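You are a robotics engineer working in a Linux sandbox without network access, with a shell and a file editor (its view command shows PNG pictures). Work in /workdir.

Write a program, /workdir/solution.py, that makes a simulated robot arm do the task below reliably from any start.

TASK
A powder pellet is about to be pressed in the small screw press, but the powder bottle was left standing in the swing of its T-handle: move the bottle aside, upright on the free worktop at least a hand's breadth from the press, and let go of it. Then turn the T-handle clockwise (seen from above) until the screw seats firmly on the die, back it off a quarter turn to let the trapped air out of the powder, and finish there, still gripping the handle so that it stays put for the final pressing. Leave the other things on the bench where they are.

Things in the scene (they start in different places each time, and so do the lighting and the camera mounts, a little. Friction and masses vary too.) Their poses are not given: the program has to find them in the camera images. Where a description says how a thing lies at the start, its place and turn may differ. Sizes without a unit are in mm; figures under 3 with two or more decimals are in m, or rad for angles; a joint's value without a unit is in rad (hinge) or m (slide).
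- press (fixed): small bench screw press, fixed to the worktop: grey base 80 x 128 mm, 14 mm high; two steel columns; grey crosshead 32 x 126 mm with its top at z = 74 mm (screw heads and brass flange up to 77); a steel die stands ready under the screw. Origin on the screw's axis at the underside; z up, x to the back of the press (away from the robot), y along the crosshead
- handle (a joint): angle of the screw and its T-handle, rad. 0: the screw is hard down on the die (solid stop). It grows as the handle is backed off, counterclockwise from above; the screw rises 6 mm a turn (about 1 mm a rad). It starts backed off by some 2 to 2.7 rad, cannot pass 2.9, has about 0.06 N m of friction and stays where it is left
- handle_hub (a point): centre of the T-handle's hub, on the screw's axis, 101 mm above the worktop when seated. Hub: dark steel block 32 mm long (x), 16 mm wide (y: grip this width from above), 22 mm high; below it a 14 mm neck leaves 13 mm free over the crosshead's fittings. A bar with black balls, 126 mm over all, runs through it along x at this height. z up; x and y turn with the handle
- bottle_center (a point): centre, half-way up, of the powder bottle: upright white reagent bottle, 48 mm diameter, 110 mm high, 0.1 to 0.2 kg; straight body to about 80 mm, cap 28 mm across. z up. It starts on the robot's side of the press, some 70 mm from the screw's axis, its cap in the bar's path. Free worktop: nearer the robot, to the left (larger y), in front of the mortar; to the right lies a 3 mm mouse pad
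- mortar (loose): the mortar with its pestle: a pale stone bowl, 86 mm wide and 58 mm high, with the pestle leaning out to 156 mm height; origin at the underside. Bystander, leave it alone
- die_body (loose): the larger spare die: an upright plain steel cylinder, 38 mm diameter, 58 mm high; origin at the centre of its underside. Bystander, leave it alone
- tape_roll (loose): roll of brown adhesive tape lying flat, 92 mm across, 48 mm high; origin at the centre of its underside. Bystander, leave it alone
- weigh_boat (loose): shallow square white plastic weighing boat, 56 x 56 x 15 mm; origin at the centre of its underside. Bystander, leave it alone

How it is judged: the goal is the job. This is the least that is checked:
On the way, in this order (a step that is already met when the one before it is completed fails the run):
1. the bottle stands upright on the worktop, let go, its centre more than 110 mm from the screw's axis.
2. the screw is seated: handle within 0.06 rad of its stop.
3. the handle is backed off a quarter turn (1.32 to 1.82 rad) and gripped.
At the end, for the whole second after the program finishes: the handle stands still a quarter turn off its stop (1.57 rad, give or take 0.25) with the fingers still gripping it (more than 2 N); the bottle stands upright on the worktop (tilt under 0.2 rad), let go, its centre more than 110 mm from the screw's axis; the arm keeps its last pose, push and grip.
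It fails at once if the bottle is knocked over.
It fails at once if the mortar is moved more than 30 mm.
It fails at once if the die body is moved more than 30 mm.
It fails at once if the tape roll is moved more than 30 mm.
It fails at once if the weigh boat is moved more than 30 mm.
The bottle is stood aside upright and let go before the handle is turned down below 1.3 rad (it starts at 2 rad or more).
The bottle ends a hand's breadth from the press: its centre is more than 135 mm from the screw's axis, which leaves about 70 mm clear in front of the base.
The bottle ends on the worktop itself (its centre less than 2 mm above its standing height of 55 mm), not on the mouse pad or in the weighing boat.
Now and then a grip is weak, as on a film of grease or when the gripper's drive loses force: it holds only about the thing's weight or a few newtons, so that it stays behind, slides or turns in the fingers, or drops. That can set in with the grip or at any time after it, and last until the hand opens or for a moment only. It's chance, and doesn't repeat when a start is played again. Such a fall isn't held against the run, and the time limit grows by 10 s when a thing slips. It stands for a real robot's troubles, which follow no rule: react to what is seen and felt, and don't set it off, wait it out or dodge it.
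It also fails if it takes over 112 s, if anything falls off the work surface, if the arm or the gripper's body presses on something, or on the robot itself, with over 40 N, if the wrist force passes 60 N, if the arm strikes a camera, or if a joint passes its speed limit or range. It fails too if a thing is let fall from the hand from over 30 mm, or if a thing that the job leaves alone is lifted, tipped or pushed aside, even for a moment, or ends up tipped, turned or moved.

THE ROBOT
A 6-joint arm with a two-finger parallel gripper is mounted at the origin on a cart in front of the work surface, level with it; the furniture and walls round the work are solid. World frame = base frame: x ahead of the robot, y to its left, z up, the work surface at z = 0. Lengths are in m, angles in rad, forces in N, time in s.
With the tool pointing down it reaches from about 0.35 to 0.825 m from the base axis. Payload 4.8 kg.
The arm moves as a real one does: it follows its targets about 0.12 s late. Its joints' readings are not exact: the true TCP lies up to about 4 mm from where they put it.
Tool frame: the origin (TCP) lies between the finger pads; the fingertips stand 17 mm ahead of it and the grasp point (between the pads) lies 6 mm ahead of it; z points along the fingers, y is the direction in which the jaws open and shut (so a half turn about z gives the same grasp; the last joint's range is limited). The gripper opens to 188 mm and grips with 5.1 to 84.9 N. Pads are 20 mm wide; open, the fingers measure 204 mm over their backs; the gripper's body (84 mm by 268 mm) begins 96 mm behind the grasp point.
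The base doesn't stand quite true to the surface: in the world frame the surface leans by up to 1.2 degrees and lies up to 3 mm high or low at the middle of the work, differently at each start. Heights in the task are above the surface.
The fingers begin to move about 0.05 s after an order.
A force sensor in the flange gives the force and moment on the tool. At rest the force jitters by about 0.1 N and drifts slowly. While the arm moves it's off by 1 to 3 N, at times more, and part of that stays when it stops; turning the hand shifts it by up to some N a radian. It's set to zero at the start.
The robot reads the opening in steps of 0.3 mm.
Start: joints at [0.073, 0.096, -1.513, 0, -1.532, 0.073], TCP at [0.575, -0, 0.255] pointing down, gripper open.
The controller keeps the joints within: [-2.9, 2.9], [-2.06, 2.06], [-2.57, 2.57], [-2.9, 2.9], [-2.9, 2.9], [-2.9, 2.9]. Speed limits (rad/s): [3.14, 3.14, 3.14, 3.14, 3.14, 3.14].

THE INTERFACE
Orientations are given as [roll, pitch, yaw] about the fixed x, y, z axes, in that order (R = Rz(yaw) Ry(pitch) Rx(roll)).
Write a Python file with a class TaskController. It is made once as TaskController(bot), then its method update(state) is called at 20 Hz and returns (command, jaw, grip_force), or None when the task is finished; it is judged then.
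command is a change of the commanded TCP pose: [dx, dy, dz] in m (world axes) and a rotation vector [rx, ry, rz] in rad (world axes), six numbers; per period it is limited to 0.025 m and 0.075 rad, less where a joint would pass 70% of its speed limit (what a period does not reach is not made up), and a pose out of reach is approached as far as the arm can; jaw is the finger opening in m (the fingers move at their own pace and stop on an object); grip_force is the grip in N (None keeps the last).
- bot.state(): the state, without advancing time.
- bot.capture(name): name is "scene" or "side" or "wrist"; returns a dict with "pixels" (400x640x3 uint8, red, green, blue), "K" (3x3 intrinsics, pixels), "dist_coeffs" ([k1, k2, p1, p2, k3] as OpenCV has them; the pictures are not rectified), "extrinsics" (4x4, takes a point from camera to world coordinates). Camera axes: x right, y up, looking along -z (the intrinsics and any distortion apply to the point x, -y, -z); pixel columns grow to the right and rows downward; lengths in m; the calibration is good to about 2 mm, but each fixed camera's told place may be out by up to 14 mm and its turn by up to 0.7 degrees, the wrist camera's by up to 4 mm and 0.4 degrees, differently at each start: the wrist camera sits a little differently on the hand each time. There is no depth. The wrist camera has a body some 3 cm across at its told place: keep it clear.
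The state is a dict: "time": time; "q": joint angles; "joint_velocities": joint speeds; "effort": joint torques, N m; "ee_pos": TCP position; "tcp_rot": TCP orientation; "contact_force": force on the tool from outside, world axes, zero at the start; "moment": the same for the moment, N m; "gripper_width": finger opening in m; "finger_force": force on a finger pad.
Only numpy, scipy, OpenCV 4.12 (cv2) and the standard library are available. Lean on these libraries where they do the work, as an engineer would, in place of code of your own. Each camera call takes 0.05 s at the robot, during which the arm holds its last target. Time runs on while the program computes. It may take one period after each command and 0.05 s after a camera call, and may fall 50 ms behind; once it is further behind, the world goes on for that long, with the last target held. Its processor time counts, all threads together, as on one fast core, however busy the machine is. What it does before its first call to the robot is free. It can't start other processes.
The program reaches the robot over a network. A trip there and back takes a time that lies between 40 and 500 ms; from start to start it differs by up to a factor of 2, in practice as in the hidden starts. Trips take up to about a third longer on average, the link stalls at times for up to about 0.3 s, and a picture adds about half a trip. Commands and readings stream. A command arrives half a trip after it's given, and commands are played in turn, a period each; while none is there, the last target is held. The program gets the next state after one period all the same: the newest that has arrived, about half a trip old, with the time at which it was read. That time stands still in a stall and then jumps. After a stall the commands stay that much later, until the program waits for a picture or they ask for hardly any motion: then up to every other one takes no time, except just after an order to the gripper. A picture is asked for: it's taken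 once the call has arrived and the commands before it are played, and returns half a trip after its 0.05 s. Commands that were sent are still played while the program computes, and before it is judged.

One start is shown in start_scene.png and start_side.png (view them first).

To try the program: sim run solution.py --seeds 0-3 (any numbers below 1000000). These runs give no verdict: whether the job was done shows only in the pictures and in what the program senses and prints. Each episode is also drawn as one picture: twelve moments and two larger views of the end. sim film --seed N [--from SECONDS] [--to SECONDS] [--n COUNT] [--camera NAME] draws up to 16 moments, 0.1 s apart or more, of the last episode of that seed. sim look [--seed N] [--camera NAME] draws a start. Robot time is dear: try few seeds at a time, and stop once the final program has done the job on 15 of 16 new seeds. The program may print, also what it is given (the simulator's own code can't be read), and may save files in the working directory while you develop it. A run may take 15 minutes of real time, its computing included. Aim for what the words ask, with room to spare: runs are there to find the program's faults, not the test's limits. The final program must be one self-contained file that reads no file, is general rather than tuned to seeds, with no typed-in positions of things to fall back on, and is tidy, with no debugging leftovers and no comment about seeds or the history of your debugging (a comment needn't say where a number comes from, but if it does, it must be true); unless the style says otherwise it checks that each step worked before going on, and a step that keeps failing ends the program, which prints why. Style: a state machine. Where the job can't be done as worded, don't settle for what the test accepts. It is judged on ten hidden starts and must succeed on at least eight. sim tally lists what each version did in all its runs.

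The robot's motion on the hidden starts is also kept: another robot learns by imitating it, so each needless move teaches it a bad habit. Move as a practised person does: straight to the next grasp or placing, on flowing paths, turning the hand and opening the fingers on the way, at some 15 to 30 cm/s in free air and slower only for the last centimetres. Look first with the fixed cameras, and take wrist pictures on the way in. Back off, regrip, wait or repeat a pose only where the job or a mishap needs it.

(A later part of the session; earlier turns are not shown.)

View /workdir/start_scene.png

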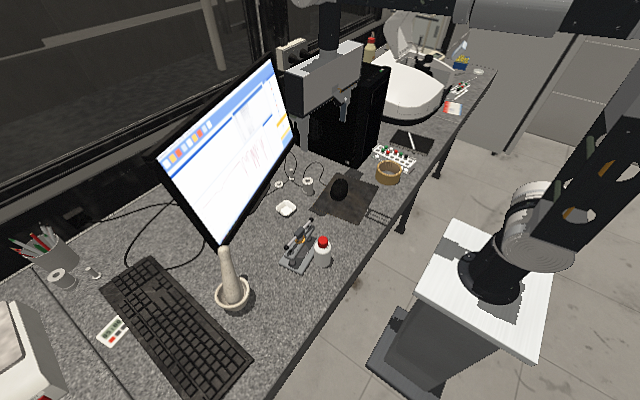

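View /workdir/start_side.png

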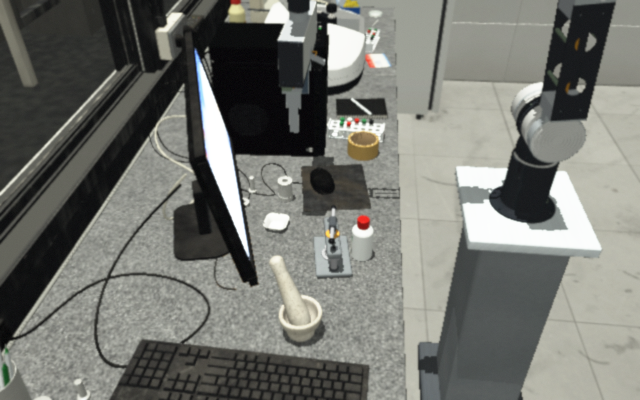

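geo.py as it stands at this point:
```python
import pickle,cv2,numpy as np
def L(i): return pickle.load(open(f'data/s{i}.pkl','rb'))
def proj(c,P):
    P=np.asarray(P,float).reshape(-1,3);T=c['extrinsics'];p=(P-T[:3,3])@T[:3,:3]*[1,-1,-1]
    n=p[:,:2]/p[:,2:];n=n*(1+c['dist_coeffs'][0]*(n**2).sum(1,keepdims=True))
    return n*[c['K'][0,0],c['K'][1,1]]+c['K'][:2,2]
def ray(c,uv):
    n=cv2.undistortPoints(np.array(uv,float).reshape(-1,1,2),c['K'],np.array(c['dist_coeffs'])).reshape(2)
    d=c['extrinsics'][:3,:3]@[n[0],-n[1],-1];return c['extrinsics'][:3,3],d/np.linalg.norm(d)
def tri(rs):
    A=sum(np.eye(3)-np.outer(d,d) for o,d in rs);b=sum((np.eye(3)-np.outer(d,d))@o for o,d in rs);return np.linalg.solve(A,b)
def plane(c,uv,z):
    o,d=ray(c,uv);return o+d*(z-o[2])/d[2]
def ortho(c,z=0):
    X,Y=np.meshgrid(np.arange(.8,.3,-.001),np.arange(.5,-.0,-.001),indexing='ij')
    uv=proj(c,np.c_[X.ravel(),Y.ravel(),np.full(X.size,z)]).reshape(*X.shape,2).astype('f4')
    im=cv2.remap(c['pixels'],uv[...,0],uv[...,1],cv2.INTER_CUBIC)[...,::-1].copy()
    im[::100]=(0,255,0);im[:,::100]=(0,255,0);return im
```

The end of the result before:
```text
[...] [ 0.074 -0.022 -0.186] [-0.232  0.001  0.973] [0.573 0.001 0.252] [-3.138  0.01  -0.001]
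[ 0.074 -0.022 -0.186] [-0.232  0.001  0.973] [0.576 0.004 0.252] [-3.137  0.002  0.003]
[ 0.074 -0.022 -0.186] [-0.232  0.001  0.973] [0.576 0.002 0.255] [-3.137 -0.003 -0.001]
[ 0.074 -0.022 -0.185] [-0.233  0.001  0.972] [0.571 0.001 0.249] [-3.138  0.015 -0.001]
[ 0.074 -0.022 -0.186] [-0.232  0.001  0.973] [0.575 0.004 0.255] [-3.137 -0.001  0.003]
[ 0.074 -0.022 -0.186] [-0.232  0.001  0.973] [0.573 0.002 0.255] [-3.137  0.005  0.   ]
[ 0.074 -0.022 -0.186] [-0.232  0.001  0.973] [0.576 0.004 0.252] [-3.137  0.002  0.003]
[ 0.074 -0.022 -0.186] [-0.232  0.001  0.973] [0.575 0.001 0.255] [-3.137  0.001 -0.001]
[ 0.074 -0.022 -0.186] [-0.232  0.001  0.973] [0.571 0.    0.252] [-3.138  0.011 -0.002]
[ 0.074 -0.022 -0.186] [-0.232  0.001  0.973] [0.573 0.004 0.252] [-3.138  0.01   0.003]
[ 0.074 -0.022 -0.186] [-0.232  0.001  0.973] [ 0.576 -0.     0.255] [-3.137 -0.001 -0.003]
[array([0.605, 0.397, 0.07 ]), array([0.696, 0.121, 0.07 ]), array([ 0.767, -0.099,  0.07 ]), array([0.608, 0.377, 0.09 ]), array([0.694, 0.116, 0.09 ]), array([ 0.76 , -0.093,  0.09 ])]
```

```bash
cd /workdir; cat > m2.py <<'E'
from geo import *
import itertools
from scipy.spatial.transform import Rotation as R
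np.set_printoptions(precision=3,suppress=True,linewidth=200)
rows=[]
for i in (4,10):
  d=L(i);r=R.from_euler('xyz',d['st']['tcp_rot']).as_matrix();o=[]
  for n,(x0,y0) in (('scene',(240,0)),('side',(215,0))):
    im=cv2.resize(d[n]['pixels'][y0:y0+160,x0:x0+160,::-1],None,fx=5,fy=5,interpolation=cv2.INTER_CUBIC)
    im=(255*(im/255)**.6).astype('u1')
    for p in list(itertools.product((-.042,.042),(-.134,.134),(-.09,-.18)))+[(0,.094,.017),(0,-.094,.017),(.074,-.022,-.186)]:
        u=(proj(d[n],d['st']['ee_pos']+r@p)[0]-[x0,y0]+.5)*5;cv2.circle(im,tuple(u.astype(int)),4,(0,0,255),-1)
    o.append(im)
  rows.append(np.hstack(o))
cv2.imwrite('pics/z.png',np.vstack(rows))
for i,u in ((0,(107,206)),(5,(199,176)),(9,(144,191)),(11,(207,191)),(8,(75,228)),(7,(80,238))): print(i,plane(L(i)['wrist'],u,.105))
E
python3 m2.py
```

View /workdir/pics/z.png

```text
0 [0.557 0.251 0.105]
5 [0.59  0.15  0.105]
9 [0.569 0.205 0.105]
11 [0.575 0.14  0.105]
8 [0.531 0.292 0.105]
7 [0.521 0.288 0.105]
```

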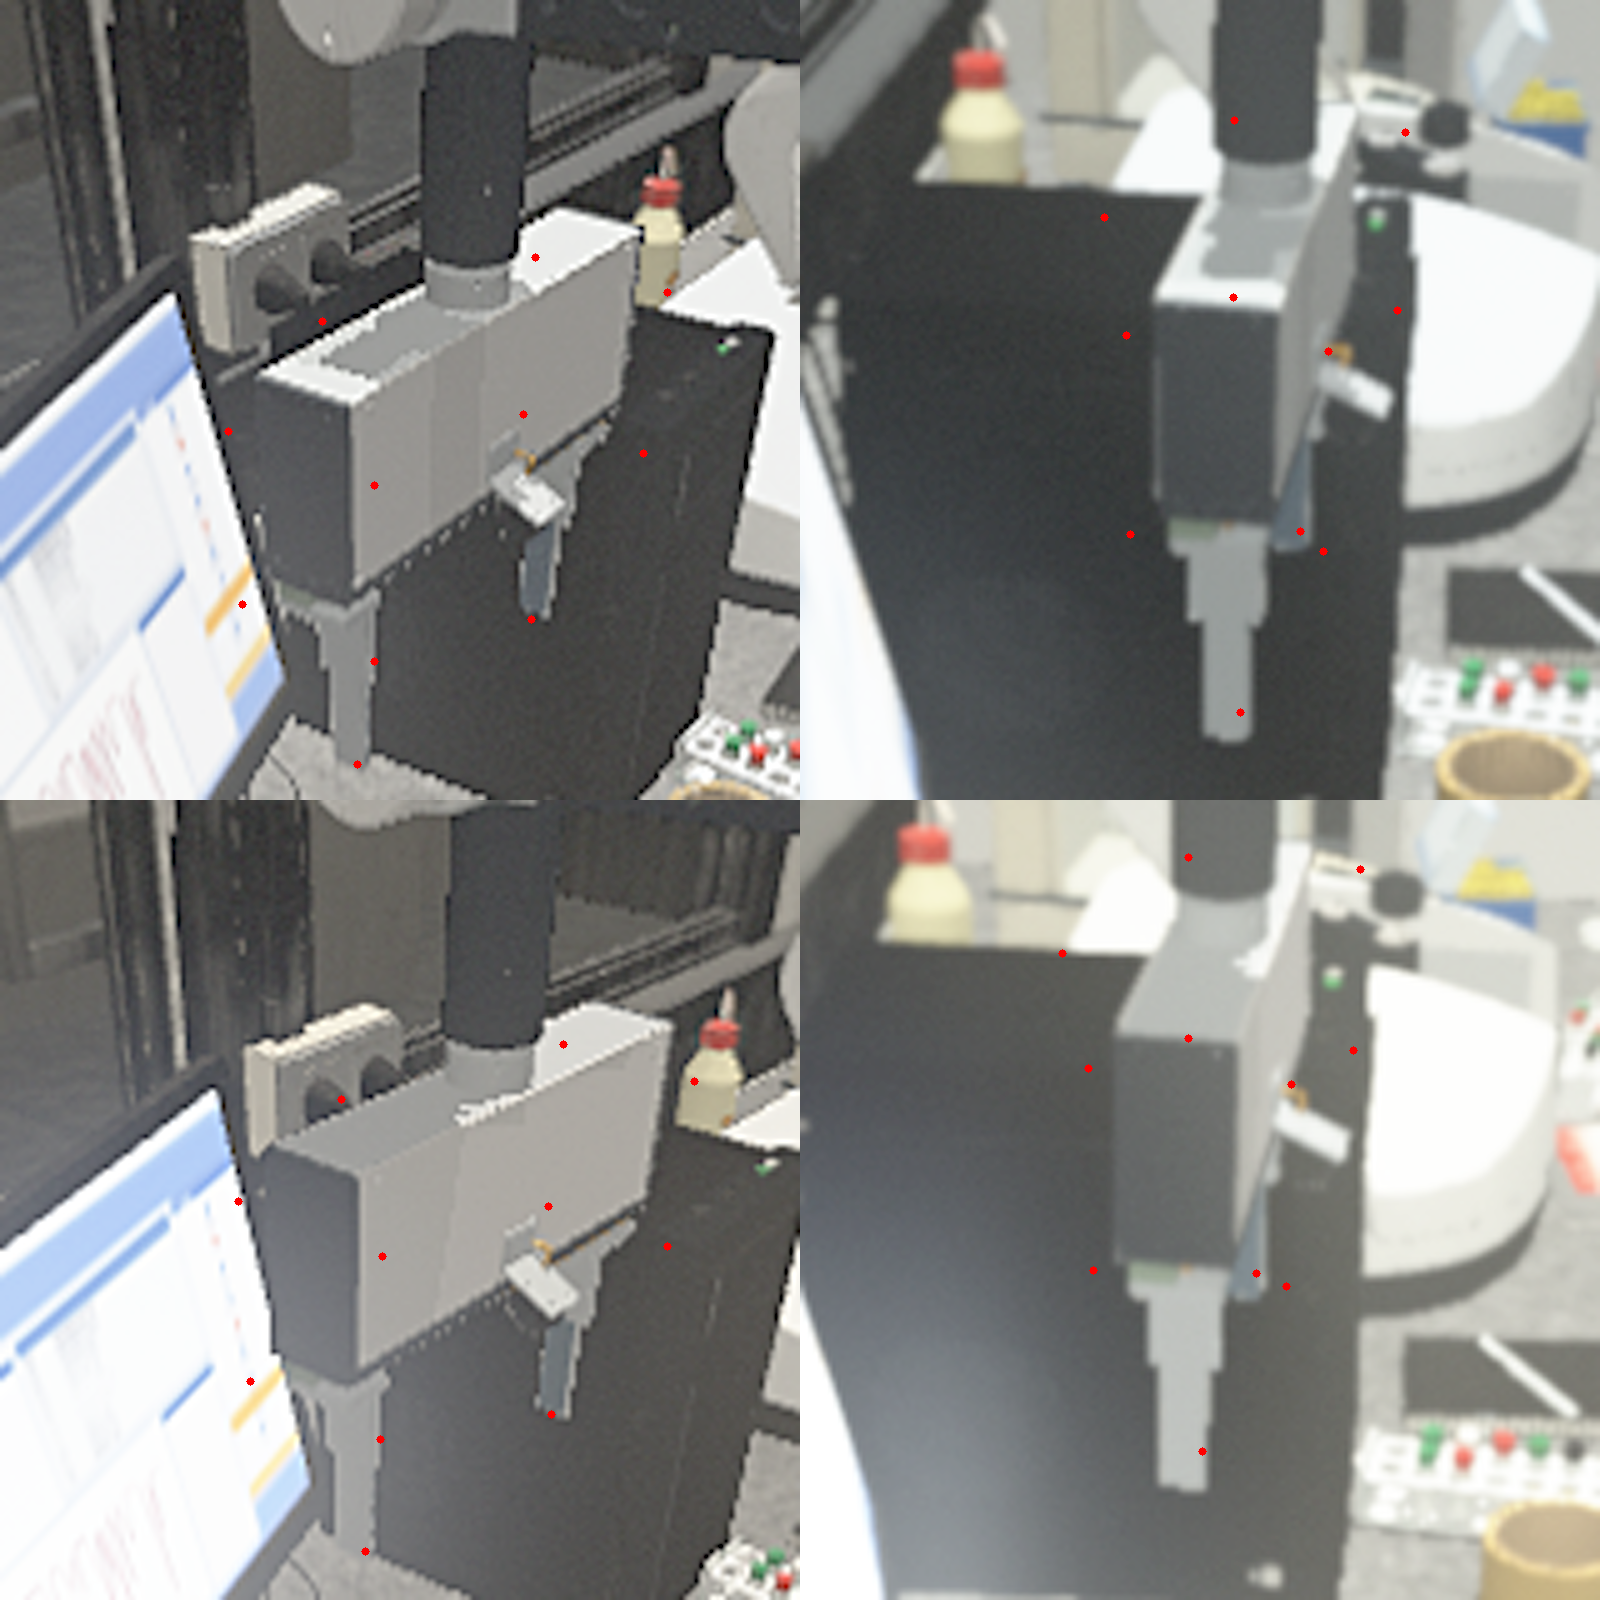

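```bash
cd /workdir; cat > probe2.py <<'E'
import numpy as np, pickle
from scipy.spatial.transform import Rotation as R
np.set_printoptions(precision=4,suppress=True,linewidth=200)
class TaskController:
    def __init__(s,bot):
        s.bot=bot;s.st=bot.state();s.p=s.st['ee_pos'].copy();s.r=R.from_euler('xyz',s.st['tcp_rot']);s.g=s.run();s.jaw=.07
    def update(s,st):
        s.st=st
        c=next(s.g,None)
        return None if c is None else (c,s.jaw,20)
    def mv(s,p,yaw,T):
        r=R.from_euler('xyz',[np.pi,0,yaw]);d=np.r_[p-s.p,(r*s.r.inv()).as_rotvec()];u=np.linspace(0,1,int(T*20)+1);u=u*u*(3-2*u)
        for k in np.diff(u): yield d*k
        s.p=np.array(p);s.r=r
    def run(s):
        o=[]
        for p,y in (([.365,.325,.19],.3),([.44,.32,.19],1.5),([.52,.2,.19],1.87)):
            yield from s.mv(np.array(p),y,1.8)
            print(s.st['time'],s.st['ee_pos'],s.st['gripper_width'])
            o.append(s.bot.capture('wrist'));yield np.zeros(6)
            print(s.st['time'],s.st['ee_pos'],o[-1]['extrinsics'][:3,3])
            o.append(s.bot.capture('wrist'));yield np.zeros(6)
            print(s.st['time'],s.st['ee_pos'],o[-1]['extrinsics'][:3,3],s.st['tcp_rot'],s.st['q'],s.st['contact_force'],s.st['moment'])
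        pickle.dump(o,open('data/w.pkl','wb'));s.jaw=.02
        yield from s.mv(np.array([.545,.2,.11]),1.87,1)
        for i in range(14): yield np.zeros(6)
        n=np.array([.955,.296,0]);f0=s.st['contact_force']
        for i in range(130):
            yield np.r_[n*.0005,0,0,0];s.p+=n*.0005
            f=s.st['contact_force']-f0
            if i%6==0:print(s.st['time'],round(s.p@n,4),round(s.st['ee_pos']@n,4),f)
            if f@n<-4:break
        for i in range(16):
            yield np.r_[-n*.001,0,0,0];s.p-=n*.001
            print(s.st['time'],round(s.p@n,4),round(s.st['ee_pos']@n,4),s.st['contact_force']-f0)
E
sim run probe2.py --seeds 2; python3 -c "
import pickle,cv2,numpy as np
o=[c['pixels'][...,::-1] for c in pickle.load(open('data/w.pkl','rb'))]
cv2.imwrite('pics/z.png',cv2.resize(np.vstack([np.hstack(o[k:k+2]) for k in (0,2,4)]),None,fx=1.5,fy=1.5))"
```

View /workdir/pics/z.png

```text
seed 2: ran (16.97 s)
  peaks (forces smoothed over 0.04 s; joint_speed as a share of its limit): {'wrist_N': 33.86, 'joint_speed': 0.35}
  printed:
    1.6667 [0.3913 0.2804 0.2032] 0.069978
    2.2083 [0.3638 0.3216 0.194 ] [0.4293 0.3606 0.3832]
    2.75 [0.3636 0.3214 0.193 ] [0.4277 0.3646 0.3792] [ 3.1371 -0.0017  0.2979] [ 0.8139 -0.1214 -1.8465 -0.0048 -1.4172  0.5167] [0.3459 0.2629 0.221 ] [-0.0114  0.0036 -0.0031]
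    4.55 [0.4266 0.3148 0.1897] 0.069978
    5.1083 [0.4386 0.3153 0.192 ] [0.4209 0.3907 0.3751]
    5.6667 [0.439  0.3162 0.1931] [0.4219 0.3914 0.3787] [ 3.1371 -0.0019  1.4978] [ 0.7028  0.0202 -1.7097 -0.0018 -1.4073 -0.7946] [-1.0583  1.1794  0.0291] [-0.0083  0.003   0.0172]
    7.45 [0.5074 0.2135 0.1932] 0.069978
    8.0167 [0.5192 0.1965 0.1931] [0.4753 0.2622 0.379 ]
    8.55 [0.519  0.1964 0.1931] [0.476  0.2604 0.379 ] [ 3.1371 -0.0021  1.8674] [ 0.4364  0.0559 -1.6725  0.0015 -1.4085 -1.4313] [-0.8715  1.766  -0.2021] [-0.0166  0.0161  0.0322]
    10.3083 0.5802 0.5777 [0.0954 0.2611 0.237 ]
    10.6083 0.5832 0.5777 [-0.0251 -0.0065  0.2028]
    10.9083 0.5862 0.5772 [-0.0544 -0.47   -0.1976]
    11.2083 0.5892 0.5825 [-0.1557 -0.1138  0.755 ]
    11.5083 0.5922 0.5862 [-0.3405 -0.0517  0.2657]
    11.7917 0.5952 0.5888 [0.2961 0.3724 0.8341]
    12.1167 0.5982 0.592 [ 0.0106  0.3435 -0.4469]
    12.4 0.6012 0.5948 [-0.0777  0.2112  0.4943]
    12.7083 0.6042 0.5979 [-0.3428 -0.2182  0.7854]
    13.0167 0.6072 0.6009 [-0.378   0.1105  0.0438]
    13.2917 0.6102 0.6037 [-0.2196  0.7517  0.5782]
    13.6167 0.6132 0.6069 [0.0317 0.3794 0.2697]
    13.9083 0.6162 0.6098 [-0.0316  0.2368 -0.087 ]
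    14.2083 0.6192 0.6128 [-0.1937  0.3779  0.0211]
    14.5083 0.6222 0.6154 [-3.2679 -0.794   1.4909]
    14.6083 0.6217 0.6152 [-10.3049  -2.9367   6.1113]
    14.6583 0.6207 0.6151 [-13.155   -3.8071   7.7951]
    14.7083 0.6197 0.615 [-16.4613  -5.3199   8.8441]
    14.75 0.6187 0.6149 [-18.9221  -6.6516  10.3403]
    14.8083 0.6177 0.6147 [-23.3384  -7.6907  11.9962]
    14.8583 0.6167 0.6146 [-26.6525  -8.666   14.1023]
    14.9 0.6157 0.6145 [-28.7509  -9.6748  15.584 ]
    14.95 0.6147 0.6144 [-28.5213  -9.3252  15.2021]
    15.0083 0.6137 0.6144 [-28.462   -9.3547  15.2335]
    15.05 0.6127 0.6144 [-28.3927  -9.2933  15.2108]
    15.1083 0.6117 0.6145 [-25.9119  -8.011   13.7176]
    15.15 0.6107 0.6145 [-17.0255  -4.7516  10.2351]
    15.1917 0.6097 0.6145 [-12.1159  -3.007    6.1008]
    15.25 0.6087 0.6146 [-5.8357 -1.0079  2.8295]
    15.3 0.6077 0.6148 [-0.9595  1.0341  0.6372]
    15.35 0.6067 0.6148 [ 0.1063  0.6408 -0.1472]
seed 2 drawn, picture: /workdir/pics/film_13_2.png
1 run
```

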